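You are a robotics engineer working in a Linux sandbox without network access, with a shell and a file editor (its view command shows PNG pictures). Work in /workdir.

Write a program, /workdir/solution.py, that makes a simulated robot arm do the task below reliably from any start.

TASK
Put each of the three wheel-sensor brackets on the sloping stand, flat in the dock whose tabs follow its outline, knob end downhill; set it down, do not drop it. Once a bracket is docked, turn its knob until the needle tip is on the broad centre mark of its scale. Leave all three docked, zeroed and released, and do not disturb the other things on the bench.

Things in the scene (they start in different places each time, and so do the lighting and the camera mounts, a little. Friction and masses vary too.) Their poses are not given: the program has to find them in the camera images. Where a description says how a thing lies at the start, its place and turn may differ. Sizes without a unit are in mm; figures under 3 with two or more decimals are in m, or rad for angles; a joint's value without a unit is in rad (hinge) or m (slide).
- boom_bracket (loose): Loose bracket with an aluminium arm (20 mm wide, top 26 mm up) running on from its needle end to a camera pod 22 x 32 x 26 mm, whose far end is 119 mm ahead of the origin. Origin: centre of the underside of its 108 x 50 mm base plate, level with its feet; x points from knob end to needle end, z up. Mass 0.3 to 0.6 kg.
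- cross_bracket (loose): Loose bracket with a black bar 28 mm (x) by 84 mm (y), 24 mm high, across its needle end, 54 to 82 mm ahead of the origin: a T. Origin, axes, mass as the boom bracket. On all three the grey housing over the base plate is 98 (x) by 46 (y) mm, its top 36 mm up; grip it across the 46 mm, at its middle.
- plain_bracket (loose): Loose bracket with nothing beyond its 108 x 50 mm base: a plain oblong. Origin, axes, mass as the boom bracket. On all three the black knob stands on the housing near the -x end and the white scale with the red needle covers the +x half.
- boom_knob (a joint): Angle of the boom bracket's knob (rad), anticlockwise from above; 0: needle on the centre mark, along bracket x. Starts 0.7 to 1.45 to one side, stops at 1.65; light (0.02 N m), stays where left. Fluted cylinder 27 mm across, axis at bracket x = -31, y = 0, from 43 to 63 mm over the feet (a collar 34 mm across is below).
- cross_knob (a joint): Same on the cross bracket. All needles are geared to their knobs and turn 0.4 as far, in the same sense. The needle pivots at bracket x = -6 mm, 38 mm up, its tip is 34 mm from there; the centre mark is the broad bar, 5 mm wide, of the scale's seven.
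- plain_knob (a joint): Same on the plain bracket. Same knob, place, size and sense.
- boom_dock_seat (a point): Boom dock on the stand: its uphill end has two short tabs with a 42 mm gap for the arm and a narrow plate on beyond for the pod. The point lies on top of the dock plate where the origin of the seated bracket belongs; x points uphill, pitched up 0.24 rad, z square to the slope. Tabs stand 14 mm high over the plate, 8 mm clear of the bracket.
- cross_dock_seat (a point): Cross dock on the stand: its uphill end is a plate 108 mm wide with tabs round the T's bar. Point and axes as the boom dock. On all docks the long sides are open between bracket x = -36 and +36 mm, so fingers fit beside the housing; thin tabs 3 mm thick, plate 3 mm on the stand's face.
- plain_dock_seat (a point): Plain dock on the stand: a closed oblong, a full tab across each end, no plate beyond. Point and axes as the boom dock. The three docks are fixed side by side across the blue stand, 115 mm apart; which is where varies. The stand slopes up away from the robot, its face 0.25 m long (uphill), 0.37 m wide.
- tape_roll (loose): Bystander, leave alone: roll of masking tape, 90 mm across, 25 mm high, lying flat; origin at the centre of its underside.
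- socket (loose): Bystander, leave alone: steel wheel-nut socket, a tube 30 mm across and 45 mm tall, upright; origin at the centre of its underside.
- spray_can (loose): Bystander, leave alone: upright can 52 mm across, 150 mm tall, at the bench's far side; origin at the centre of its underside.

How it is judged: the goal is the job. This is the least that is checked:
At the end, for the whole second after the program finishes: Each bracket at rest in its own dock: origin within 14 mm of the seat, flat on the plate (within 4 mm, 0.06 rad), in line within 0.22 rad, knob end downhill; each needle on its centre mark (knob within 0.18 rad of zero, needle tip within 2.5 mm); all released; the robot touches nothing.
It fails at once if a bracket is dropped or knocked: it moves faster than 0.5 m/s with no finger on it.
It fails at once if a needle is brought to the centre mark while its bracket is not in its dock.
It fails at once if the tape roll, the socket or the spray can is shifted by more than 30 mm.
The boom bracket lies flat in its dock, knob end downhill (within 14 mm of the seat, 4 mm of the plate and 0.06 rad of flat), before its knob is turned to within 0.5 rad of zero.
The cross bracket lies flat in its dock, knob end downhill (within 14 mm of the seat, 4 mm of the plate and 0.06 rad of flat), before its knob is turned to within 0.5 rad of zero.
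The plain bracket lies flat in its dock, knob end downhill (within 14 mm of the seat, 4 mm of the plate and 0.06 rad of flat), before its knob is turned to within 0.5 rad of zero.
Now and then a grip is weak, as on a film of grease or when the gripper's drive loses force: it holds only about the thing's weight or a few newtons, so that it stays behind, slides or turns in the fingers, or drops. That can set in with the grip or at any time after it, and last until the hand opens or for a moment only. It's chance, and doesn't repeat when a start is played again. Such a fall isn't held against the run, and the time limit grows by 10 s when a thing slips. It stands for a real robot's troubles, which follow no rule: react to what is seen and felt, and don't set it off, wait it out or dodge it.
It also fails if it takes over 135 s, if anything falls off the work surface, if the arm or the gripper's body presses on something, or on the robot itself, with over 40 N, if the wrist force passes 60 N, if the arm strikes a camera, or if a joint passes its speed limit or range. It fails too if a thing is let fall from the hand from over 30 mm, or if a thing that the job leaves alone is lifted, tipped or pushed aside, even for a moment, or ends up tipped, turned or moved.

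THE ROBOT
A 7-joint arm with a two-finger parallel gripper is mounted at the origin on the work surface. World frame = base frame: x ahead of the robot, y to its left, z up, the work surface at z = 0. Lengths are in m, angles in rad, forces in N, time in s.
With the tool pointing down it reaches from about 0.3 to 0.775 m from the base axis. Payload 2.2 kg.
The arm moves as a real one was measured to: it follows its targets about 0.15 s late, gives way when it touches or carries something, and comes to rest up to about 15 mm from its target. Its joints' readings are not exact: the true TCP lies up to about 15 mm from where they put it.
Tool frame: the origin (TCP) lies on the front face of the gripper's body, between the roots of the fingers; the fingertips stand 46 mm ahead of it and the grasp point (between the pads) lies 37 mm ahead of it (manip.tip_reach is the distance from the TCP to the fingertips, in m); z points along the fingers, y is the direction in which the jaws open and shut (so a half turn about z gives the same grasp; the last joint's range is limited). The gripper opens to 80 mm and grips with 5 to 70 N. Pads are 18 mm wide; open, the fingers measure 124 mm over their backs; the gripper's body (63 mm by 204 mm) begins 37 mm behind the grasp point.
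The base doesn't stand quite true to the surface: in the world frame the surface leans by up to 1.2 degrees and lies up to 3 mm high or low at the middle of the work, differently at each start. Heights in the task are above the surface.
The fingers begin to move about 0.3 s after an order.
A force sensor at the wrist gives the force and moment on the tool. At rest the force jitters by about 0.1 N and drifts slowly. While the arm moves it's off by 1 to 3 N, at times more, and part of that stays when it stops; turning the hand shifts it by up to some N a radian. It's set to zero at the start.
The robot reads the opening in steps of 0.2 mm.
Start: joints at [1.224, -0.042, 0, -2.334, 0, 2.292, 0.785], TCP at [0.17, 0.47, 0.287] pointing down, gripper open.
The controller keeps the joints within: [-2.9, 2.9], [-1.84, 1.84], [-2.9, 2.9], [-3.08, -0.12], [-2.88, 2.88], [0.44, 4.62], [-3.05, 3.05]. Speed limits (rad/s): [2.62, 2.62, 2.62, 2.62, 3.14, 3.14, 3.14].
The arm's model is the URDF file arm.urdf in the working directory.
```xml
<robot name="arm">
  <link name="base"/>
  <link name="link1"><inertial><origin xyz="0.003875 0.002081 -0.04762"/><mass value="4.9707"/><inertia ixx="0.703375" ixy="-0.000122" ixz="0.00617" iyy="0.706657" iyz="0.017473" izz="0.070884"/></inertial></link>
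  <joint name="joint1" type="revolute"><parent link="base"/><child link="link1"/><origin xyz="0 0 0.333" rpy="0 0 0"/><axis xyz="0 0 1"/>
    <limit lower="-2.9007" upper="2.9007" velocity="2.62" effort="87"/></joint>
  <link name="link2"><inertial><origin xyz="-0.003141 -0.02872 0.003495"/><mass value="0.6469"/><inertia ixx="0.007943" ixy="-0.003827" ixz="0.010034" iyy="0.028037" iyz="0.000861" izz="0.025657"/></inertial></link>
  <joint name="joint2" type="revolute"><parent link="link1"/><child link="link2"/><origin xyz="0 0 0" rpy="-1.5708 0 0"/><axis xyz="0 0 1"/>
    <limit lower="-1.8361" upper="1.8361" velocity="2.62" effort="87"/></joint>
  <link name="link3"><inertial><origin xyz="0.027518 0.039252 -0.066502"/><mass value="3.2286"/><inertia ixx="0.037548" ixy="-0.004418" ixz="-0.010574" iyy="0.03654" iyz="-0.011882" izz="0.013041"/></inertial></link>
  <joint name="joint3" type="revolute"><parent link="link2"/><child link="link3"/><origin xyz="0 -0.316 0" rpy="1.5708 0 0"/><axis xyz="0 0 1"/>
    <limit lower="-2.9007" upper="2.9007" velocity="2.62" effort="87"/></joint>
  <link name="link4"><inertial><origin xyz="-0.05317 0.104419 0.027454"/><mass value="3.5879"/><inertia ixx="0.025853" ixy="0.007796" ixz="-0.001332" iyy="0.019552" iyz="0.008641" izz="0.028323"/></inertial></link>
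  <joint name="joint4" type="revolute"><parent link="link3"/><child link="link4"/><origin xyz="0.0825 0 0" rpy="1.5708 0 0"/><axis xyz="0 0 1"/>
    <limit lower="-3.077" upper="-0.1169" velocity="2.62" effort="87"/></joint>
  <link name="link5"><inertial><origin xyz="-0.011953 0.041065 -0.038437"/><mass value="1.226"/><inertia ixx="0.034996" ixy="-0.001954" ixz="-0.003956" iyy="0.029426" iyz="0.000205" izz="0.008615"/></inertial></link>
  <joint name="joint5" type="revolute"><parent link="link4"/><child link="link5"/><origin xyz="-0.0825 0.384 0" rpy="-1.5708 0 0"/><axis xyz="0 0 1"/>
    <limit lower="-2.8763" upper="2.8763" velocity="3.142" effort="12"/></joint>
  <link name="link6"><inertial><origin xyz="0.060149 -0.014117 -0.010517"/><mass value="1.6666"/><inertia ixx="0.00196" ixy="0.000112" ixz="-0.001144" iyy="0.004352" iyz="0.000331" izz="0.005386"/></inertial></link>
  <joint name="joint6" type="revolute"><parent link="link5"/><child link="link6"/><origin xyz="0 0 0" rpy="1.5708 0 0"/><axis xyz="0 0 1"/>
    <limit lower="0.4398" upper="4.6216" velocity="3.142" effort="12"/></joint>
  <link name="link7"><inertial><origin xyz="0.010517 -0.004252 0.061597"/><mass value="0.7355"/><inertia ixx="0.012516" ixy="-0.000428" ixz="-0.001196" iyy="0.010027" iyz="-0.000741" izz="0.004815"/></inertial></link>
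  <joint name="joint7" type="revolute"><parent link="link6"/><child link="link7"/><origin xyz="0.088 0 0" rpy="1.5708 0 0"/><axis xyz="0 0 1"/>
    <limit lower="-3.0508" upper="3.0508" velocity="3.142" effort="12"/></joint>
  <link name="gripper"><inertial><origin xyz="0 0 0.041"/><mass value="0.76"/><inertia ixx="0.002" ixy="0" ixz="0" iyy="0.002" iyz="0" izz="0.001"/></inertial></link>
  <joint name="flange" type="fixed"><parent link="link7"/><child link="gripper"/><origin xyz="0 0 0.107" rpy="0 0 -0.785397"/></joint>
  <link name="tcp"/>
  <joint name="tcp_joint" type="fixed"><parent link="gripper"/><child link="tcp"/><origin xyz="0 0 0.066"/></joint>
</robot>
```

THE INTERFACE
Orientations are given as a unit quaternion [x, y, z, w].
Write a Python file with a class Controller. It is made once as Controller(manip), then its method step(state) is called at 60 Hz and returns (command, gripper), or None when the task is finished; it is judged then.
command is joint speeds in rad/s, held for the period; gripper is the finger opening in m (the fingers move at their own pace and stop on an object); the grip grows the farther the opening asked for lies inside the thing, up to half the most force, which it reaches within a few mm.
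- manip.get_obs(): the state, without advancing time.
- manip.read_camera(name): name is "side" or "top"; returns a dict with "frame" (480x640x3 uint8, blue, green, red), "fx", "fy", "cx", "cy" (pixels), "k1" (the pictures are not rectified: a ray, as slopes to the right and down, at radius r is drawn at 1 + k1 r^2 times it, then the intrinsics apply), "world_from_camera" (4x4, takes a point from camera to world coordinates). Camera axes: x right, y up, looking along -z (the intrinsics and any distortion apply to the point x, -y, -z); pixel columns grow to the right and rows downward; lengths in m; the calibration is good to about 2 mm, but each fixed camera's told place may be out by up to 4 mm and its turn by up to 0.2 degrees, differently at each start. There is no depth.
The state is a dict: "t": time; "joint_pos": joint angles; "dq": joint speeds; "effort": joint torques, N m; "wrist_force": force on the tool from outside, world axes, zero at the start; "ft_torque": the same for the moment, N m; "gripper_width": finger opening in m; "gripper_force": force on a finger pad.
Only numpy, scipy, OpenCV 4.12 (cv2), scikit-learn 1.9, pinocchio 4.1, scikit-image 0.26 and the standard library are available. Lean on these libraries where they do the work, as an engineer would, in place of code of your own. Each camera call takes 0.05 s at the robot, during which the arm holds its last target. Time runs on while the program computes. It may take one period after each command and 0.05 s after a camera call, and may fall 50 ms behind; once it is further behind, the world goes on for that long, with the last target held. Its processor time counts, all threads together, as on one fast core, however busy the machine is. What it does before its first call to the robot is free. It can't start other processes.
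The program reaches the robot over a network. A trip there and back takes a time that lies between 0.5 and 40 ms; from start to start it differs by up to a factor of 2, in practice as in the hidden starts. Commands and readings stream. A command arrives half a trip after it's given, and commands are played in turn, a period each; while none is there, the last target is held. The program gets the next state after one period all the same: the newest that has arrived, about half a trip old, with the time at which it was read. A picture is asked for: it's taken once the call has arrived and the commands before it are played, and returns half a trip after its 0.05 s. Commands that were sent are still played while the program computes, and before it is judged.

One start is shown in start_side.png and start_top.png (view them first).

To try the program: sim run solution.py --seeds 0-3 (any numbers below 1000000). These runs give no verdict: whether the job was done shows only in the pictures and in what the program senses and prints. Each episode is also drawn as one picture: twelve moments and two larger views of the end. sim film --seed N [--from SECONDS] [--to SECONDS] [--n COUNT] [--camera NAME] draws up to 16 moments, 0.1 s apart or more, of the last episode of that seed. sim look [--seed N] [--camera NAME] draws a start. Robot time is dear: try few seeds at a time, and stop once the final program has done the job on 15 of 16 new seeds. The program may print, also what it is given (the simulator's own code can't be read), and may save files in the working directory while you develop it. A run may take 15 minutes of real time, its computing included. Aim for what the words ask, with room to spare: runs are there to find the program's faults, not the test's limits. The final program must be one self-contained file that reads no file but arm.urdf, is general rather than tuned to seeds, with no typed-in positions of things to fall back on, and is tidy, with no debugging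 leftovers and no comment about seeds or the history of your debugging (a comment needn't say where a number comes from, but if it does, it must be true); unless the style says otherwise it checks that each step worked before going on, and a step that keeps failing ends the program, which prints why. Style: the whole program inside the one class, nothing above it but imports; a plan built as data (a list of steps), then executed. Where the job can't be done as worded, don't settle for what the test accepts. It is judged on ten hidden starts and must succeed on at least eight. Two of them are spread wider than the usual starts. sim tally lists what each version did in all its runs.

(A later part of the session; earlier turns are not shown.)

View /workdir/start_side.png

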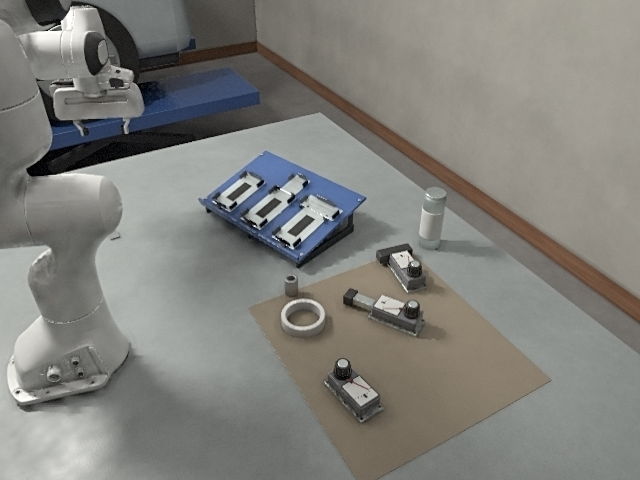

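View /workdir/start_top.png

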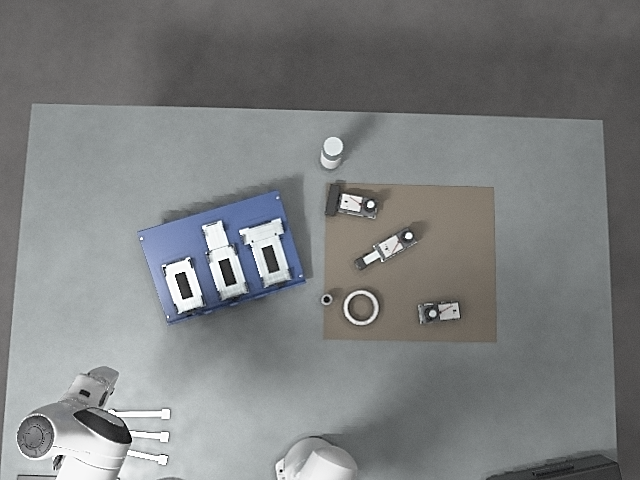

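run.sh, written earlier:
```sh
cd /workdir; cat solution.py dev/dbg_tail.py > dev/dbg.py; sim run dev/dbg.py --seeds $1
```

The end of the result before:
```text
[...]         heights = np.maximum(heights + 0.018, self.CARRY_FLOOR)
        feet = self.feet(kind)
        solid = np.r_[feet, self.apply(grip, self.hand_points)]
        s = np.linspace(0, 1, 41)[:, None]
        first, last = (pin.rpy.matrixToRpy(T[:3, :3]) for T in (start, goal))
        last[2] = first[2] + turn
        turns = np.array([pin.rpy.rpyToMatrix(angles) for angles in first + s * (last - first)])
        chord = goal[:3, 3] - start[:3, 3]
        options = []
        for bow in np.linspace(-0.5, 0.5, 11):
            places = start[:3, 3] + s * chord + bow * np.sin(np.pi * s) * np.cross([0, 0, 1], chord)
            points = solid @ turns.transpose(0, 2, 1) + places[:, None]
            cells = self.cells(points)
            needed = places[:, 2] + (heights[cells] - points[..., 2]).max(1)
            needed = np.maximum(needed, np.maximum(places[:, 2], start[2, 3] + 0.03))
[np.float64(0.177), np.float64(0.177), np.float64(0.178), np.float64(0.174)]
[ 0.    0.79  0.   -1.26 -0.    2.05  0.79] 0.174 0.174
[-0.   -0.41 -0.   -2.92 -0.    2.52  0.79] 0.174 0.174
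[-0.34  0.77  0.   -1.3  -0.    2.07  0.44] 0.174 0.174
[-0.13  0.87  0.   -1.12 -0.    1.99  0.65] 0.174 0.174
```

```bash
cd /workdir; mkdir -p old; mv runs/* old/; time bash dev/run.sh 300-307 > dev/out1.txt; cat > dev/sum.sh <<'E'
grep -v grasped $1 | awk '/lowered/{ s=$0; gsub(/[\[\]]/," ",s); split(s,a," "); if (a[6]>3||a[6]<-3) print; next} / IN |\] k/{last=$0; next} /Done|Stopping/{print last} {print}' | grep -v drawn | cut -c1-220
E
bash dev/sum.sh dev/out1.txt; python dev/t7.py 0
```

View /workdir/pics/a.png

```text
seed 300: ran (75.98 s, 2.96 s of it while the program computed)
  peaks (forces smoothed over 0.04 s; joint_speed as a share of its limit): {'wrist_N': 13.59, 'joint_speed': 0.6}
  printed:
    7.1 TAG 1799217130104924205 je [-1.   6.7 -0.9 -6.2 16.  -5.4  1.2]
    7.1 stand [0.48  0.206 0.058] [ 0.002 -0.243  0.087] bench [ 1.4e-03  3.2e-03  1.0e+00 -7.0e-04] can [ 0.806 -0.06  -0.   ]
    74.1 plain IN [ 0.2 -1.5 -0.8] [-0.  0. -0.] k-0.02 | cross IN [ 0.3 -0.4 -1. ] [-0.  0. -0.] k-0.07
    Done: all three brackets are docked and zeroed.
seed 301: ran (84.42 s, 2.77 s of it while the program computed)
  peaks (forces smoothed over 0.04 s; joint_speed as a share of its limit): {'wrist_N': 12.93, 'joint_speed': 0.55}
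  printed:
    7.1 TAG 1799217130128276818 je [-0.6  5.2  0.7 -7.4 14.4 -5.4  0.7]
    7.1 stand [0.542 0.266 0.055] [ 0.007 -0.233  0.324] bench [-8.1e-03  7.0e-04  1.0e+00 -2.6e-03] can [ 0.782 -0.033 -0.005]
    25.9 s: dock boom, try 1: the bracket slipped out
    82.5 boom IN [-5.5  2.1 -0.5] [-0.    0.   -0.02] k0.02 | plain IN [-2.8  2.  -0.9] [-0.  0.  0.] k-0.01 | cross IN [ 1.   1.6 -0.3] [-0.  0.  0.] k-0.03
    Done: all three brackets are docked and zeroed.
seed 302: ran (95.17 s, 2.98 s of it while the program computed)
  peaks (forces smoothed over 0.04 s; joint_speed as a share of its limit): {'wrist_N': 12.95, 'joint_speed': 0.56}
  printed:
    7.1 TAG 1799217130119365763 je [-1.4  9.9  0.7 -7.9 14.4 -0.8  0.7]
    7.1 stand [0.551 0.166 0.056] [ 0.002 -0.245  0.195] bench [ 0.0041  0.0031  1.     -0.0028] can [ 0.8   -0.03  -0.002]
    25.9 s: dock cross, try 1: the bracket slipped out
    44.1 ASIDE plain
    93.2 plain IN [-0.9  0.5 -0.7] [ 0.    0.   -0.01] k0.04 | cross IN [-2.4 -0.3 -0.8] [0.   0.   0.01] k-0.04
    Done: all three brackets are docked and zeroed.
seed 303: ran (77.43 s, 2.82 s of it while the program computed)
  peaks (forces smoothed over 0.04 s; joint_speed as a share of its limit): {'wrist_N': 12.32, 'joint_speed': 0.59}
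  printed:
    7.1 TAG 1799217130120277457 je [-1.9  8.8 -0.3 -7.1 17.5 -2.4  1.2]
    7.1 stand [0.573 0.309 0.053] [-0.004 -0.239  0.094] bench [-0.0019 -0.0055  1.     -0.0026] can [ 0.806  0.021 -0.003]
    75.2 plain IN [-1.1 -2.  -0.4] [0. 0. 0.] k0.04
    Done: all three brackets are docked and zeroed.
seed 304: ran (74.89 s, 2.05 s of it while the program computed)
  peaks (forces smoothed over 0.04 s; joint_speed as a share of its limit): {'wrist_N': 13.37, 'joint_speed': 0.58}
  printed:
    7.1 TAG 1799217215846396993 je [-0.   5.8 -2.5 -7.1 11.9 -3.7  0.5]
    7.1 stand [0.512 0.316 0.061] [ 0.013 -0.239  0.217] bench [-4.000e-03  9.500e-03  9.999e-01 -3.000e-04] can [ 0.839 -0.072 -0.002]
    73.0 plain IN [-0.7  0.9 -0.4] [-0.  0.  0.] k-0.01 | boom IN [-0.9  1.2 -0.3] [-0.    0.   -0.01] k-0.01
    Done: all three brackets are docked and zeroed.
seed 305: ran (87.43 s, 2.57 s of it while the program computed)
  peaks (forces smoothed over 0.04 s; joint_speed as a share of its limit): {'wrist_N': 12.66, 'joint_speed': 0.55}
  printed:
    7.1 TAG 1799217224151517189 je [-2.6  5.8  1.2 -7.2 15.5 -5.4  0.8]
    7.1 stand [0.561 0.269 0.061] [ 0.018 -0.24   0.189] bench [-0.0027  0.0165  0.9999 -0.0017] can [ 0.848  0.003 -0.003]
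    39.8 s: dock cross, try 1: the bracket slipped out
    85.7 cross IN [-3.7 -0.5 -0.5] [-0.    0.   -0.01] k-0.01
    Done: all three brackets are docked and zeroed.
seed 306: ran (75.88 s, 2.75 s of it while the program computed)
  peaks (forces smoothed over 0.04 s; joint_speed as a share of its limit): {'wrist_N': 16.25, 'joint_speed': 0.57}
  printed:
    7.1 TAG 1799217240628123479 je [-0.7  7.3  0.7 -7.  16.9 -3.   0.6]
    7.1 stand [0.445 0.32  0.065] [ 0.017 -0.242  0.298] bench [-0.0029  0.0163  0.9999  0.0014] can [ 0.851 -0.021  0.   ]
    45.6   lowered None [ 0.9 -0.   7.4] [-0.    -0.003  0.001] 0.0456
    46.8   lowered None [-0.7 -0.1  4.5] [-0. -0.  0.] 0.0459
    73.8 boom IN [-4.3 -0.5 -0.3] [-0.    0.   -0.01] k-0.05 | cross IN [-0.2 -0.6 -0.9] [0.   0.   0.01] k-0.02
    Done: all three brackets are docked and zeroed.
seed 307: ran (74.58 s, 2.53 s of it while the program computed)
  peaks (forces smoothed over 0.04 s; joint_speed as a share of its limit): {'wrist_N': 12.37, 'joint_speed': 0.55}
  printed:
    7.1 TAG 1799217244973591511 je [-2.3  6.4  1.8 -7.7 13.6 -3.   0.1]
    7.1 stand [0.51  0.276 0.062] [ 0.017 -0.236  0.313] bench [-6.800e-03  1.310e-02  9.999e-01 -2.000e-04] can [ 0.779 -0.006 -0.002]
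    72.8 cross IN [-1.   0.7 -1. ] [-0.  0.  0.] k-0.02 | boom IN [ 0.4  0.3 -0.6] [-0.  0. -0.] k-0.00
    Done: all three brackets are docked and zeroed.
8 run
read-pred: std 0.04496434965049465 fit [ 0.0343 -0.024 ] 0.028623755588897078 max |read| 0.0864740564841512 max |pred| 0.049581198786496694 max |mean| 0.042132583741228476

real	3m27.414s
user	0m0.037s
sys	0m0.006s
```

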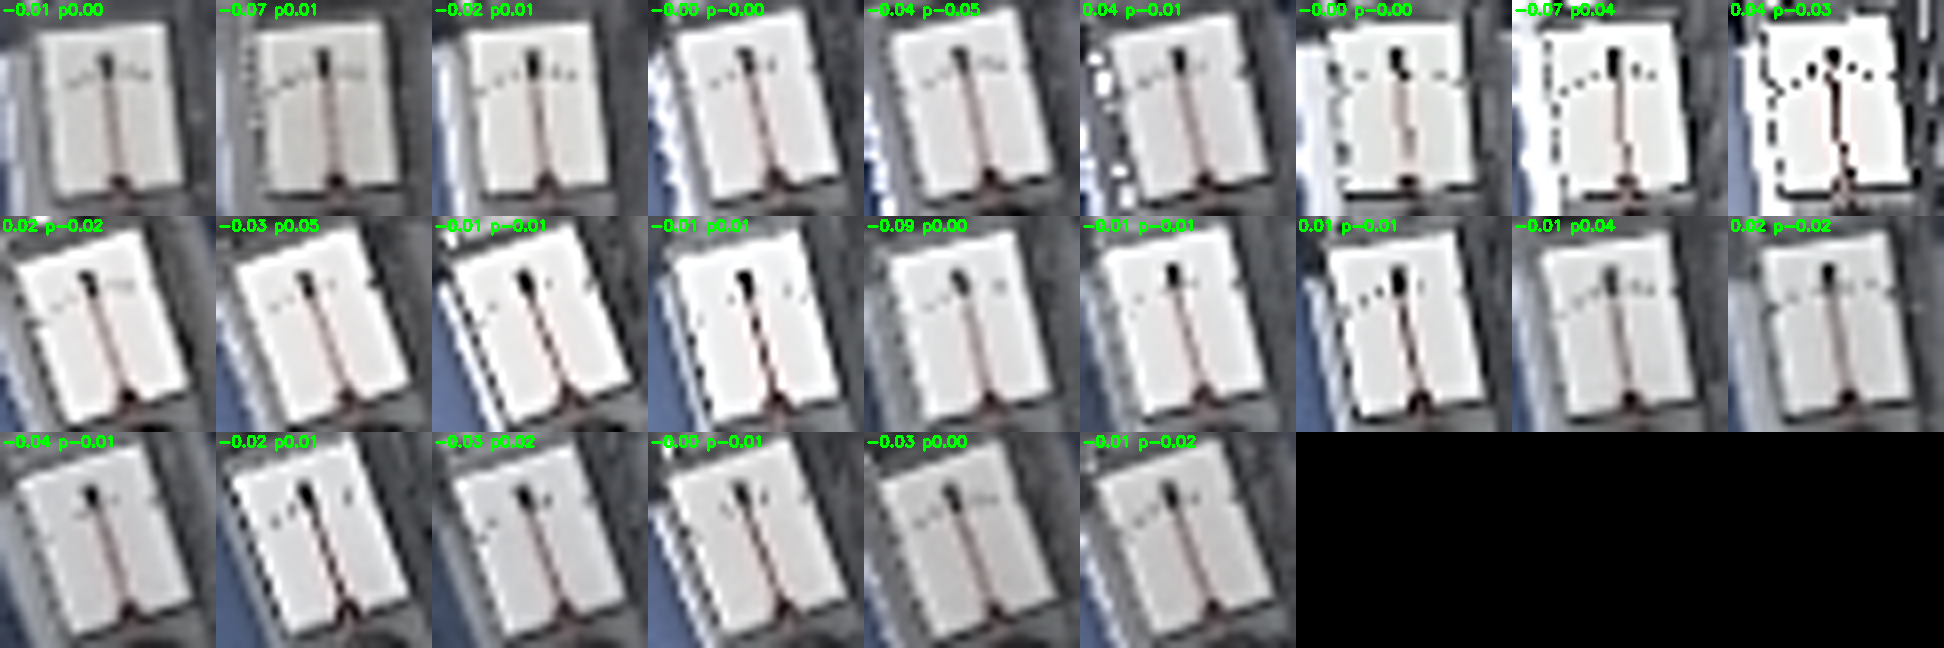

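```bash
cd /workdir; sed -n '420,$p' solution.py; awk 'length>130' solution.py | wc -l; sim tally | tail -5
```

```text
            needed = np.maximum(needed, np.maximum(places[:, 2], start[2, 3] + 0.03))
            places[:, 2] = gaussian_filter1d(maximum_filter1d(needed, 9, mode="nearest"), 2, mode="nearest")
            reach = np.hypot(places[:, 0], places[:, 1])
            beyond = np.maximum(0.36 - reach, reach - 0.70).clip(0)
            cost = (np.linalg.norm(np.diff(places, axis=0), axis=1).sum() + 2 * places[:, 2].mean()
                    + risks[cells][:, :len(feet)].max(1).mean() + 50 * beyond.mean())
            options.append((cost, places))
        places = min(options, key=lambda option: option[0])[1]
        across = [pin.SE3(R, p).homogeneous @ grip for R, p in zip(turns, places)]
        return [(self.line(hand, across[0]), 0.15), (across, 0.28), (self.line(across[-1], goal @ grip), 0.15)]

    def obstacle_maps(self, kind, margin):
        """Over a grid on the bench: the height of the other things, widened by a margin, and the harm a fall would do."""
        things = [(self.apply(self.stand, self.box_points(self.STAND, 0.005)), 0.0)]
        things += [(self.apply(T, self.box_points(self.BODY + self.EXTRA[other], 0.005)), 1.0)
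                   for other, T in self.brackets.items() if other != kind]
        for name, (radius, height) in self.BYSTANDERS.items():
            square = self.box_points([(-radius, radius, radius, height + 0.006)], 0.002)
            things.append((square[np.hypot(*square.T[:2]) <= radius] + self.bystanders[name], 3.0))
        heights, risks = np.full(self.MAP_SHAPE, -1, np.float32), np.zeros(self.MAP_SHAPE, np.float32)
        for points, risk in things:
            np.maximum.at(heights, self.cells(points), points[:, 2])
            np.maximum.at(risks, self.cells(points), risk)

        def widen(image, distance):
            return cv2.dilate(image, disk(round(distance / self.MAP_CELL)))

        return widen(heights, margin), cv2.blur(widen(risks, 0.03), (11, 11))

    def clears(self, points, heights):
        return np.all(points[..., 2] > heights[self.cells(points)])

    def cells(self, points):
        index = np.clip(np.rint((points[..., :2] + [0.1, 0.8]) / self.MAP_CELL).astype(int), 0, np.subtract(self.MAP_SHAPE, 1))
        return index[..., 0], index[..., 1]

    def feet(self, kind):
        return self.box_points(self.BODY[:1] + self.EXTRA[kind], 0.015) * [1, 1, 0]

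    @staticmethod
    def box_points(boxes, spacing):
        """Points spread over the tops of boxes."""
        return np.array([(x, y, z) for x0, x1, half, z in boxes
                         for x in np.linspace(x0, x1, int((x1 - x0) / spacing) + 2)
                         for y in np.linspace(-half, half, int(2 * half / spacing) + 2)])

    # ------------------------------------------------------------------ motion

    def hand(self, q=None, error=None):
        """The true hand pose for joint readings q, by default the present ones."""
        q = self.state["joint_pos"] if q is None else q
        pin.framesForwardKinematics(self.model, self.data, q + (self.joint_error if error is None else error))
        return self.data.oMf[self.tcp].homogeneous * [1, -1, -1, 1]

    def jacobian(self, q):
        return pin.computeFrameJacobian(self.model, self.data, q, self.tcp, pin.LOCAL_WORLD_ALIGNED)

    @staticmethod
    def posture_guess(hand, yaw):
        azimuth = np.arctan2(hand[1, 3], hand[0, 3])
        return np.array([azimuth, 0.2, 0.0, -2.2, 0.0, 2.4, np.pi / 4 + azimuth - yaw])

    def solve(self, goal, q):
        """Inverse kinematics from a nearby posture, with the third joint kept near zero."""
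        for _ in range(40):
            hand = self.hand(q)
            miss = np.r_[goal[:3, 3] - hand[:3, 3], pin.log3(goal[:3, :3] @ hand[:3, :3].T)]
            if np.abs(miss).max() < 1e-4:
                if np.all(q > self.model.lowerPositionLimit + 0.04) and np.all(q < self.model.upperPositionLimit - 0.04):
                    return q
                break
            J = self.jacobian(q)
            change = np.linalg.lstsq(np.r_[J, np.eye(7)[2:3], 0.003 * np.eye(7)], np.r_[miss, -q[2], np.zeros(7)])[0]
            q = q + change / max(1.0, np.abs(change).max() / 0.3)
        raise self.StepFailed("the pose is out of reach")

    def joint_path(self, poses):
        path = [self.reference]
        for pose in poses[1:]:
            path.append(self.solve(pose, path[-1]))
        return np.array(path)

    @staticmethod
    def line(start, end):
        turn = pin.log3(end[:3, :3] @ start[:3, :3].T)
        return [pin.SE3(pin.exp3(s * turn) @ start[:3, :3], start[:3, 3] + s * (end[:3, 3] - start[:3, 3])).homogeneous
                for s in np.linspace(0, 1, 9)]

    def move_hand(self, goal, speed, stop=None):
        return (yield from self.follow(self.joint_path(self.line(self.hand(self.reference), goal)), speed, stop))

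    def move_joints(self, goal):
        yield from self.follow(np.linspace(self.reference, goal, 9), 0.75)

    def follow(self, path, speed, stop=None, turn_rate=1.7):
        """Run along a joint path with smooth ramps; True if stop() ended it early."""
        places = np.array([self.hand(q)[:3, 3] for q in path])
        spans = np.maximum(np.linalg.norm(np.diff(places, axis=0), axis=1) / speed,
                           np.abs(np.diff(path, axis=0)).max(1) / turn_rate)
        times = np.r_[0, np.cumsum(spans + 1e-6)]
        if times[-1] < 1e-3:
            return False
        ramp = np.hanning(int((0.2 + 0.55 * min(speed, 0.75)) / self.DT) + 2)[1:-1]
        progress = np.cumsum(np.convolve(np.ones(int(times[-1] / self.DT) + 1), ramp))
        course = np.array([np.interp(progress / progress[-1] * times[-1], times, joint) for joint in path.T]).T
        for tick, q in enumerate(course):
            if stop is not None and stop():
                yield from self.brake(course[tick - 1] - course[max(tick - 2, 0)] if tick else 0.0, speed)
                return True
            self.reference = q
            yield self.servo()
        return False

    def brake(self, step, speed):
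        for share in np.linspace(1, 0, int(0.5 * speed / self.DT) + 2)[1:-1]:
            self.reference = self.reference + share * step
            yield self.servo()

    def servo(self):
        """Joint speeds that move the arm's target so that the soft arm follows the reference.

        The target leads the smoothed reference by the stretch that inertia, damping, friction and load
        call for. What is left is trimmed off slowly, except along the directions in self.yielding,
        so that the arm stays soft in contact.
        """
        rate = 20.0
        acceleration = rate ** 2 * (self.reference - self.smooth) - 2 * rate * self.velocity
        self.velocity = self.velocity + acceleration * self.DT
        self.smooth = self.smooth + self.velocity * self.DT
        self.recent.append(self.smooth)
        self.drag = np.clip(self.drag + self.velocity * self.DT / 0.002, -1, 1)
        J = self.jacobian(self.smooth)
        stiffness, damping = (np.diag(joints) + J.T @ np.diag(tool) @ J for joints, tool in (self.STIFFNESS, self.DAMPING))
        torque = (pin.crba(self.model, self.data, self.smooth) @ acceleration + damping @ self.velocity
                  + 0.7 * self.drag * self.FRICTION + self.load * J[2])
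        self.lead += 0.5 * (np.linalg.solve(stiffness, torque) - self.lead)

        error = self.recent[0] - self.state["joint_pos"]
        error -= np.linalg.pinv(J)[:, :3] @ self.yielding @ J[:3] @ error
        gain = 2.5 / (1 + (np.abs(self.smooth - self.recent[0]).max() / 0.015) ** 2)
        self.trim = np.clip(self.trim + gain * np.clip(error, -0.02, 0.02) * self.DT, -0.05, 0.05)
        wanted = np.clip(self.smooth + self.lead + self.trim,
                         self.model.lowerPositionLimit + 0.02, self.model.upperPositionLimit - 0.02)
        speeds = np.clip((wanted - self.target) / self.DT, -2.1, 2.1)
        self.target += speeds * self.DT
        return speeds

    def wait(self, seconds, until=None):
        for _ in range(round(seconds / self.DT)):
            if until is not None and until():
                return
            yield self.servo()

    def come_to_rest(self):
        """Hold the target still, so that the readings stay true while pictures are taken."""
        yield from self.wait(0.25)
        for tick in range(60):
            if tick > 6 and np.abs(self.state["dq"]).max() < 0.01:
                return
            yield np.zeros(7)

    def settle(self, tolerance):
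        goal = self.hand(self.reference)

        def there():
            off = np.linalg.solve(goal, self.hand())
            return (np.linalg.norm(off[:3, 3]) < tolerance and np.linalg.norm(pin.log3(off[:3, :3])) < 10 * tolerance
                    and np.abs(self.state["dq"]).max() < 0.05)

        yield from self.wait(1.0, there)

    # ------------------------------------------------------------------ geometry

    @staticmethod
    def pose(place, yaw=0.0, rise=0.0, roll=0.0):
        return pin.SE3(pin.rpy.rpyToMatrix(roll, -rise, yaw), np.array(place, float)).homogeneous

    @staticmethod
    def nudge(T, change):
        """T shifted by change[:3] and turned about its origin by change[3:], in world axes."""
        return pin.SE3(pin.exp3(change[3:]) @ T[:3, :3], T[:3, 3] + change[:3]).homogeneous

    @staticmethod
    def apply(T, points):
        return points @ T[:3, :3].T + T[:3, 3]

    @staticmethod
    def yaw(T):
        return np.arctan2(T[1, 0], T[0, 0])

    # ------------------------------------------------------------------ edge models

    def build_edge_models(self):
        """Each edge sample is four points: on the edge, a little along it, a little to its bright side,
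        and, if the edge lies at a brink and is lost when seen from behind, a little beyond the brink."""
        t = np.arange(40) * 2 * np.pi / 40
        cos, sin = (np.array([f(k * t) for k in range(4)]).T / 1000 for f in (np.cos, np.sin))
        # Outlines of the dark cap and the light side panel of the wrist: Fourier terms in mm, in link 6's frame.
        cap = np.c_[cos @ [87.7, 34.2, 0.8, 0], cos @ [71.9, -8.3, -1.4, 0], sin @ [0, 33.5, 0, 0]]
        panel = np.c_[cos @ [17.4, 36.1, -5.0, -1.2], sin @ [0, 23.0, -3.0, 1.9], cos @ [53.1, 1.3, -1.7, 0]]
        # The shut finger pads show as a dark block; this is its +x face, in the hand frame.
        x, y, tip = 0.0088, 0.0089, -0.043
        pads = [self.segment((x, side * y, -0.033), (x, side * y, -0.040), (0, side, 0), 10) for side in (1, -1)]
        pads.append(self.segment((x, -0.006, tip), (x, 0.006, tip), (0, 0, -1), 9))
        self.markers = {"cap": self.loop(cap, -1), "panel": self.loop(panel, 1), "pads": np.concatenate(pads)}

        knob_cap = np.c_[cos @ [0, 9.5, 0, 0], sin @ [0, 9.5, 0, 0], cos @ [64, 0, 0, 0]][::2] + [self.KNOB_X, 0, 0]
        centre_mark = [self.segment((0.0315, side * 0.0025, 0.037), (0.035, side * 0.0025, 0.037), (0, side, 0), 7) for side in (1, -1)]
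        hub = [self.segment((-0.005, side * 0.0035, 0.038), (-0.004, side * 0.003, 0.038), (0, side, 0), 4) for side in (1, -1)]
        self.dial = np.concatenate([self.rectangle(-0.0075, 0.0455, 0.020, 0.037, 1, 0.004, brinks=True),
                                    self.loop(knob_cap, 1), *centre_mark, *hub])
        self.dock_pads = np.concatenate([self.rectangle(-0.034, 0.034, 0.014, 0.0, -1, 0.006) + [0, offset, 0]
                                         for offset in self.DOCK_OFFSETS])
        arm = [self.segment((0.059, side * 0.01, 0.026), (0.094, side * 0.01, 0.026), (0, -side, 0), 8) for side in (1, -1)]
        self.noses = {"boom": np.concatenate([self.rectangle(0.097, 0.119, 0.016, 0.026, -1, 0.004), *arm]),
                      "cross": self.rectangle(0.054, 0.082, 0.042, 0.024, -1, 0.005)}

    @staticmethod
    def loop(points, inside):
        """A closed outline; inside is 1 if it is brighter than its surroundings, else -1."""
        along = np.roll(points, -1, 0) - np.roll(points, 1, 0)
        return np.stack([points, points + 0.01 * along, points + 0.01 * inside * (points.mean(0) - points), points], 1)

    @staticmethod
    def segment(a, b, bright, count, brink=False):
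        points = np.linspace(a, b, count)
        along, bright = 1e-3 * np.subtract(b, a), 1e-4 * np.array(bright)
        return np.stack([points, points + along, points + bright, points - brink * bright], 1)

    def rectangle(self, x0, x1, half, z, inside, spacing, brinks=False):
        """A rectangle's edges, short of the corners; all but the -x edge may be brinks."""
        length, width, end = round((x1 - x0) / spacing), round(2 * half / spacing), half - 0.003
        return np.concatenate(
            [self.segment((x0 + 0.003, side * half, z), (x1 - 0.003, side * half, z), (0, -side * inside, 0), length, brinks)
             for side in (1, -1)]
            + [self.segment((x0, -end, z), (x0, end, z), (inside, 0, 0), width),
               self.segment((x1, -end, z), (x1, end, z), (-inside, 0, 0), width, brinks)])

    # ------------------------------------------------------------------ cameras

    def pictures(self, count):
        """The top and the side picture, each the mean of some frames."""
        return [self.develop(name, [self.manip.read_camera(name) for _ in range(count)]) for name in ("top", "side")]

    @staticmethod
    def develop(name, shots):
        frame = np.mean([shot["frame"] for shot in shots], 0, dtype=np.float32)
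        grey = cv2.GaussianBlur(np.sqrt(cv2.cvtColor(frame, cv2.COLOR_BGR2GRAY) + 4), (0, 0), 0.5)
        return dict(shots[0], name=name, frame=frame, grey=grey)

    def camera(self, picture):
        return self.nudge(np.asarray(picture["world_from_camera"]), self.camera_error[picture["name"]])

    def project(self, picture, T, points):
        p = self.apply(np.linalg.solve(self.camera(picture), T), points)
        slopes = p[..., :2] / p[..., 2:] * [-1, 1]
        slopes *= 1 + picture["k1"] * (slopes * slopes).sum(-1, keepdims=True)
        return slopes * [picture["fx"], picture["fy"]] + [picture["cx"], picture["cy"]]

    def unproject(self, picture, pixels, plane):
        """Where the rays through pixels meet the xy plane of a pose."""
        camera = self.camera(picture)
        slopes = drawn = (np.asarray(pixels, float) - [picture["cx"], picture["cy"]]) / [picture["fx"], picture["fy"]]
        for _ in range(4):
            slopes = drawn / (1 + picture["k1"] * (slopes * slopes).sum(-1, keepdims=True))
        rays = np.stack([slopes[..., 0], -slopes[..., 1], -np.ones_like(slopes[..., 0])], -1) @ camera[:3, :3].T
        return camera[:3, 3] + rays * ((plane[:3, 3] - camera[:3, 3]) @ plane[:3, 2]) / (rays @ plane[:3, 2])[..., None]

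    @staticmethod
    def sample(image, pixels):
        grid = pixels.astype(np.float32).reshape(-1, pixels.shape[-2], 2)
        values = cv2.remap(image, grid, None, cv2.INTER_LINEAR, borderMode=cv2.BORDER_REPLICATE)
        return values.reshape(pixels.shape[:-1] + image.shape[2:])
< truncated lines 274-329 >
...ss * np.sqrt(np.log1p((misses / softness) ** 2)), 0.4 * x / spread]

            change = least_squares(residuals, change, x_scale=spread, max_nfev=5).x
        return self.nudge(guess, change[:6])

    def slide_to_match(self, picture, T, model, reach):
        """A pose moved in its own plane to where the model matches best, with the score."""
        score, shift = self.match(picture, T, model, reach)
        moved = T.copy()
        moved[:3, 3] = self.unproject(picture, self.project(picture, T, np.zeros(3)) + shift, T)
        return score, moved

    # ------------------------------------------------------------------ perception

    def calibrate(self, views):
        """Find the errors of the joint readings and camera mounts from views of the arm's markers."""
        spread = np.r_[np.full(7, 0.008), np.tile(np.repeat([0.002, 0.0017], 3), 2)]

        def adopt(x):
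            self.joint_error, self.camera_error = x[:7], {"top": x[7:13], "side": x[13:]}

        def marker_pose(picture, marker, q):
            hand = self.hand(q)
            if marker != "pads":
                return self.data.oMi[6].homogeneous
            facing = np.sign((picture["world_from_camera"][:3, 3] - hand[:3, 3]) @ hand[:3, 0])
            return hand * [facing, facing, 1, 1]

        def residuals(x):
            adopt(x)
            return np.concatenate([self.misfit(view[0], marker_pose(*view), edges) for view, edges in seen] + [0.7 * x / spread])

        x = np.zeros(19)
        for reach, softness in (({"cap": 14, "panel": 12}, 2.0), ({"cap": 2, "panel": 2, "pads": 4}, 0.6),
                                ({"cap": 0, "panel": 0, "pads": 0}, 0.3)):
            adopt(x)
            seen = [(view, self.measure(view[0], marker_pose(*view), self.markers[view[1]], reach[view[1]],
                                        0.7 if view[1] == "pads" else 0.4)) for view in views if view[1] in reach]
            x = least_squares(residuals, x, x_scale=spread, loss="soft_l1", f_scale=softness, max_nfev=6).x
        found = sum(len(edges[0]) > 0 for _, edges in seen)
        error = np.median(np.abs(residuals(x)))
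        if found < 0.6 * len(views) or error > 0.5 or np.abs(x / spread).max() > 6:
            raise self.StepFailed(f"calibration: {found} of {len(views)} markers seen, {error:.1f} px off")

    def find_stand(self, pictures):
        """The pose of the middle dock's seat: roughly from the blue face, exactly from the docks' dark pads."""
        top = pictures[0]
        blue, _, red = cv2.split(top["frame"])
        mask = cv2.morphologyEx((blue - red > 0.22 * blue + 4).astype(np.uint8), cv2.MORPH_OPEN, np.ones((2, 2)))
        mask = cv2.morphologyEx(mask, cv2.MORPH_CLOSE, np.ones((7, 7)))
        level = self.pose([0, 0, 0.065])
        options = []
        for contour in cv2.findContours(mask, cv2.RETR_EXTERNAL, cv2.CHAIN_APPROX_SIMPLE)[0]:
            if cv2.contourArea(contour) > 1000:
                centre, size, angle = cv2.minAreaRect(self.unproject(top, contour[:, 0], level)[:, :2].astype(np.float32))
                yaw = (np.radians(angle) + np.pi / 2 * (size[0] > size[1]) + np.pi / 2) % np.pi - np.pi / 2
                options += [self.slide_to_match(top, self.pose([*centre, level[2, 3]], yaw + turn, self.SLOPE)
                                                @ self.pose([-0.04, 0, 0]), self.dock_pads, 12) for turn in (-0.04, 0, 0.04)]
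        score, guess = max(options, key=lambda option: option[0], default=(0.0, None))
        if score < 0.6:
            raise self.StepFailed("the stand is not in sight")
        self.stand = self.fit(pictures, guess, self.dock_pads, [0.02, 0.02, 0.02, 0.008, 0.008, 0.1], 7)

    def find_bench(self, side):
        """The bench's plane, from the stand and from those brackets that both cameras see well."""
        feet = [self.stand[:3, 3] - [0, 0, self.SEAT_HEIGHT]]
        feet += [T[:3, 3] for T in self.brackets.values() if self.match(side, T, self.dial, 1)[0] > 0.65]
        feet = np.array(feet) - [0.5, 0, 0]
        prior = np.diag([0.1, 0.1, 0.3])
        rise, roll, height = np.linalg.lstsq(np.r_[np.c_[feet[:, :2], np.ones(len(feet))], prior], np.r_[feet[:, 2], 0, 0, 0])[0]
        self.bench = self.pose([0.5, 0, height], 0.0, rise, roll)

    def find_seats(self, top):
        """Tell the docks apart by where their plates hide the blue face."""
        docks = [self.stand @ self.pose([0, offset, 0]) for offset in self.DOCK_OFFSETS]

        def blueness(dock, spots):
            blue, _, red = self.sample(top["frame"], self.project(top, dock, np.array(spots))).mean(0)
            return (blue - red) / blue

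        pod = [blueness(dock, [(x, y, 0) for x in (0.105, 0.115) for y in (-0.01, 0.01)]) for dock in docks]
        bar = [blueness(dock, [(x, y, 0) for x in (0.075, 0.083) for y in (-0.04, 0.04)]) for dock in docks]
        order = min(itertools.permutations(range(3)), key=lambda p: pod[p[0]] + bar[p[1]])
        self.seats = {kind: docks[index] for kind, index in zip(self.KINDS, order)}

    def find_brackets(self, pictures):
        """Look for each bracket where it was last known to be, and for the rest by their red needles."""
        top, found = pictures[0], {}
        for kind, last in self.brackets.items():
            score, guess = self.slide_to_match(top, last, self.dial, 3)
            if score > 0.7:
                found[kind] = self.refine_bracket(pictures, guess)
        missing = [kind for kind in self.KINDS if found.get(kind) is None]
        found = {kind: T for kind, T in found.items() if T is not None}
        if missing:
            loose = self.search_brackets(pictures, list(found.values()), len(missing))
            likeness = [{kind: np.mean([self.match(p, T, self.noses[kind], 1)[0] for p in pictures]) if kind in self.noses
                         else 0.25 for kind in missing} for T in loose]
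            kinds = max(itertools.permutations(missing, len(loose)), key=lambda ks: sum(l[k] for l, k in zip(likeness, ks)))
            found.update(zip(kinds, loose))
        self.brackets = found
        self.knobs = {kind: self.read_knob(pictures, T) for kind, T in found.items()}

    def search_brackets(self, pictures, known, count):
        top, found = pictures[0], []
        _, green, red = cv2.split(top["frame"])
        redness = cv2.morphologyEx(cv2.GaussianBlur(red - green, (0, 0), 1.2), cv2.MORPH_TOPHAT, np.ones((7, 7)))
        thin_line = cv2.GaussianBlur(cv2.morphologyEx(top["grey"], cv2.MORPH_BLACKHAT, np.ones((4, 4))), (0, 0), 1.2)
        redness *= np.tanh(2 * thin_line)
        rows, columns = np.nonzero((redness == cv2.dilate(redness, np.ones((15, 15)))) & (redness > 1))
        for index in np.argsort(-redness[rows, columns])[:12]:
            pixel = (columns[index], rows[index])
            ground = self.ground(self.unproject(top, pixel, self.stand @ self.pose([0, 0, 0.037]))).copy()
            spot = self.unproject(top, pixel, ground @ self.pose([0, 0, 0.037]))
            if any(np.linalg.norm(spot - self.apply(T, np.array([0.005, 0, 0.037]))) < 0.032 for T in known + found):
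                continue
            ground[:3, 3] = spot
            score, guess = max((self.slide_to_match(top, ground @ self.pose([0, 0, 0], yaw) @ self.pose([-0.005, 0, -0.037]),
                                                    self.dial, 8) for yaw in np.arange(48) * np.pi / 24), key=lambda m: m[0])
            T = self.refine_bracket(pictures, guess) if score > 0.45 else None
            if T is not None and all(np.linalg.norm(T[:3, 3] - other[:3, 3]) > 0.03 for other in known + found):
                found.append(T)
                if len(found) == count:
                    break
        return found

    def ground(self, point):
        """The plane under a point: the docks' plates or the bench."""
        x, y, _ = self.apply(np.linalg.inv(self.stand), point)
        return self.stand if -0.085 < x < 0.165 and abs(y) < 0.185 else self.bench

    def laid_flat(self, T):
        ground = self.ground(T[:3, 3])
        inside = np.linalg.solve(ground, T)
        return ground @ self.pose([*inside[:2, 3], 0], self.yaw(inside))

    def refine_bracket(self, pictures, guess):
        """A bracket's exact pose, or None. It is taken to lie flat unless the pictures show that it does not."""
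        top, side = pictures

        def fit(T, depth, tilt, reach):
            if self.match(side, T, self.dial, reach)[0] > 0.55:
                return self.fit(pictures, T, self.dial, [0.02, 0.02, depth, tilt, tilt, 0.2], reach)
            return self.fit([top], T, self.dial, [0.02, 0.02, 1e-4, tilt, tilt, 0.2], 0)

        def quality(T):
            return self.match(top, T, self.dial)[0] + 0.5 * max(self.match(side, T, self.dial, 1)[0], 0.5)

        flat = self.slide_to_match(top, self.laid_flat(guess), self.dial, 4)[1]
        flat = self.fit([top], flat, self.dial, [0.02, 0.02, 1e-4, 0.003, 0.003, 0.2], 0)
        flat = fit(flat, 0.001, 0.003, 3)

        best = fit(flat, 0.02, 0.15, 1)
        if quality(best) < 1.15:
            centre, eye = np.array([0.02, 0, 0.037]), self.camera(top)[:3, 3]
            leans, feet = np.linspace(-0.6, 0.6, 9), self.feet("plain")
            leaning = max((self.slide_to_match(top, flat @ self.pose(centre, 0, rise, roll) @ self.pose(-centre), self.dial, 2)
                           for rise in leans for roll in leans), key=lambda m: m[0])[1]
            sight = (eye - leaning[:3, 3]) / np.linalg.norm(eye - leaning[:3, 3])
            heights = [self.nudge(leaning, np.r_[up * sight, 0, 0, 0]) for up in np.arange(-0.08, 0.1, 0.004)]
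            heights = [T for T in heights if self.apply(np.linalg.solve(self.ground(T[:3, 3]), T), feet)[:, 2].min() > -0.006]
            raised = max(heights, key=lambda T: max(self.match(side, T, self.dial, 1)[0], 0.5), default=flat)
            best = max(best, fit(raised, 0.02, 0.15, 1), key=quality)
        off = np.linalg.solve(flat, best)
        if (off[2, 2] > np.cos(0.075) and off[2, 3] < 0.004) or quality(best) < quality(flat) + 0.015:
            best = flat
        return best if self.match(top, best, self.dial)[0] > 0.65 else None

    def read_knob(self, pictures, bracket):
        """The knob's angle by the top picture, and by the side picture too where that is clear and agrees."""
        (by_top, _), (by_side, clear) = (self.read_needle(picture, bracket) for picture in pictures)
        return (by_top + by_side) / 2 if clear and abs(by_top - by_side) < 0.2 else by_top

    def read_needle(self, picture, bracket):
        """The knob's angle, from the direction of the dark ridge that the needle makes on the scale, and if it is clear."""
        T = self.fit([picture], bracket, self.dial, [0.005, 0.005, 1e-4, 0.01, 0.01, 0.05], 1)
        angles = np.linspace(-0.72, 0.72, 145)
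        along = np.c_[np.cos(angles), np.sin(angles), 0 * angles][:, None]
        needle = self.NEEDLE_PIVOT + np.linspace(0.012, 0.030, 20)[:, None] * along
        aside = 0.003 * np.cross([0, 0, 1], along)
        left, middle, right = (self.sample(picture["grey"], self.project(picture, T, needle + k * aside)) for k in (1, 0, -1))
        ridge = ((left + right) / 2 - middle).mean(1)
        weights = np.clip(ridge - 0.5 * ridge.max(), 1e-9, None) * (np.abs(angles - angles[ridge.argmax()]) < 0.15)
        return angles @ weights / weights.sum() / self.NEEDLE_GEAR, ridge.max() > 0.6 and self.match(picture, T, self.dial)[0] > 0.7

    def find_bystanders(self, pictures):
        """Each is an upright cylinder: find the free place where the cameras see its rim."""
        cell = 0.003
        grid = np.stack(np.meshgrid(np.arange(0.2, 1.05, cell), np.arange(-0.6, 0.6, cell), [0.0], indexing="ij"), -1)[:, :, 0]
        grid[..., 2] = (self.bench[:3, 3] - grid) @ self.bench[:3, 2]
        taken = [(self.stand, (-0.085, 0.165, 0.185, 0))]
        taken += [(T, box) for kind, T in self.brackets.items() for box in self.BODY + self.EXTRA[kind]]
        free = np.ones(grid.shape[:2], np.uint8)
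        for T, (x0, x1, half, _) in taken:
            x, y, _ = np.moveaxis(self.apply(np.linalg.inv(self.pose(T[:3, 3], self.yaw(T))), grid), -1, 0)
            free[(x > x0) & (x < x1) & (np.abs(y) < half)] = 0
        room = cv2.distanceTransform(free, cv2.DIST_L2, 5) * cell
        for name, (radius, height) in self.BYSTANDERS.items():
            votes = []
            for picture in pictures:
                plan = self.sample(picture["grey"], self.project(picture, self.pose([0, 0, height]), grid))
                along_x, along_y = np.gradient(plan)
                ring = np.zeros_like(plan)
                for angle in np.arange(12) * np.pi / 12:
                    c, s = float(np.cos(angle)), float(np.sin(angle))
                    edge = np.tanh(3 * np.abs(along_x * c + along_y * s)) - np.tanh(3 * np.abs(along_y * c - along_x * s))
                    step = np.rint(np.array([c, s]) * radius / cell).astype(int)
                    ring += np.roll(edge, step, (0, 1)) + np.roll(edge, -step, (0, 1))
                votes.append(ring)
            score = np.where(room > radius - 0.005, votes[0] + cv2.dilate(votes[1], np.ones((7, 7))), -99)
            peaks = np.argwhere(score == cv2.dilate(score, np.ones((7, 7))))
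            peaks = [tuple(peak) for peak in peaks[np.argsort(-score[tuple(peaks.T)])[:120]]]
            best = max(peaks, key=lambda peak: score[peak] + 200 * height * self.flanks(pictures[1], grid[peak], radius, height))
            self.bystanders[name] = grid[best]
            room = np.minimum(room, np.linalg.norm(grid - grid[best], axis=-1) - radius)

    def flanks(self, side, foot, radius, height):
        """How clearly (1 at best) the side picture shows both upright edges of a cylinder."""
        frame = self.pose(foot, np.arctan2(*(foot - self.camera(side)[:3, 3])[1::-1]))
        shifts = np.linspace(-0.006, 0.006, 7)[:, None, None] * [0, 1, 0]
        clarity = []
        for y in (radius, -radius):
            edge = np.linspace((0, y, 0.1 * height), (0, y, 0.9 * height), 20) + shifts
            left, right = (self.sample(side["grey"], self.project(side, frame, edge + [0, dy, 0])) for dy in (0.003, -0.003))
            clarity.append(np.tanh(2 * np.abs(left - right)).mean(1))
        return np.sqrt(clarity[0] * clarity[1]).max()
2
version 9, dev/dbg.py: 4 runs, on seeds 11-13,18; peak wrist force 20 N, highest fall 0 mm, largest shift of a thing to be left alone 0 mm
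version 10, dev/dbg.py: 8 runs, on seeds 12,100-106; peak wrist force 15 N, highest fall 1 mm, largest shift of a thing to be left alone 0 mm
version 11, dev/mis.py: 4 runs, on seeds 200-203; peak wrist force 22 N, highest fall 2 mm, largest shift of a thing to be left alone 0 mm
version 12, dev/dbg.py: 8 runs, on seeds 300-307; peak wrist force 16 N, highest fall 0 mm, largest shift of a thing to be left alone 0 mm
The program as it stands hasn't run.
```

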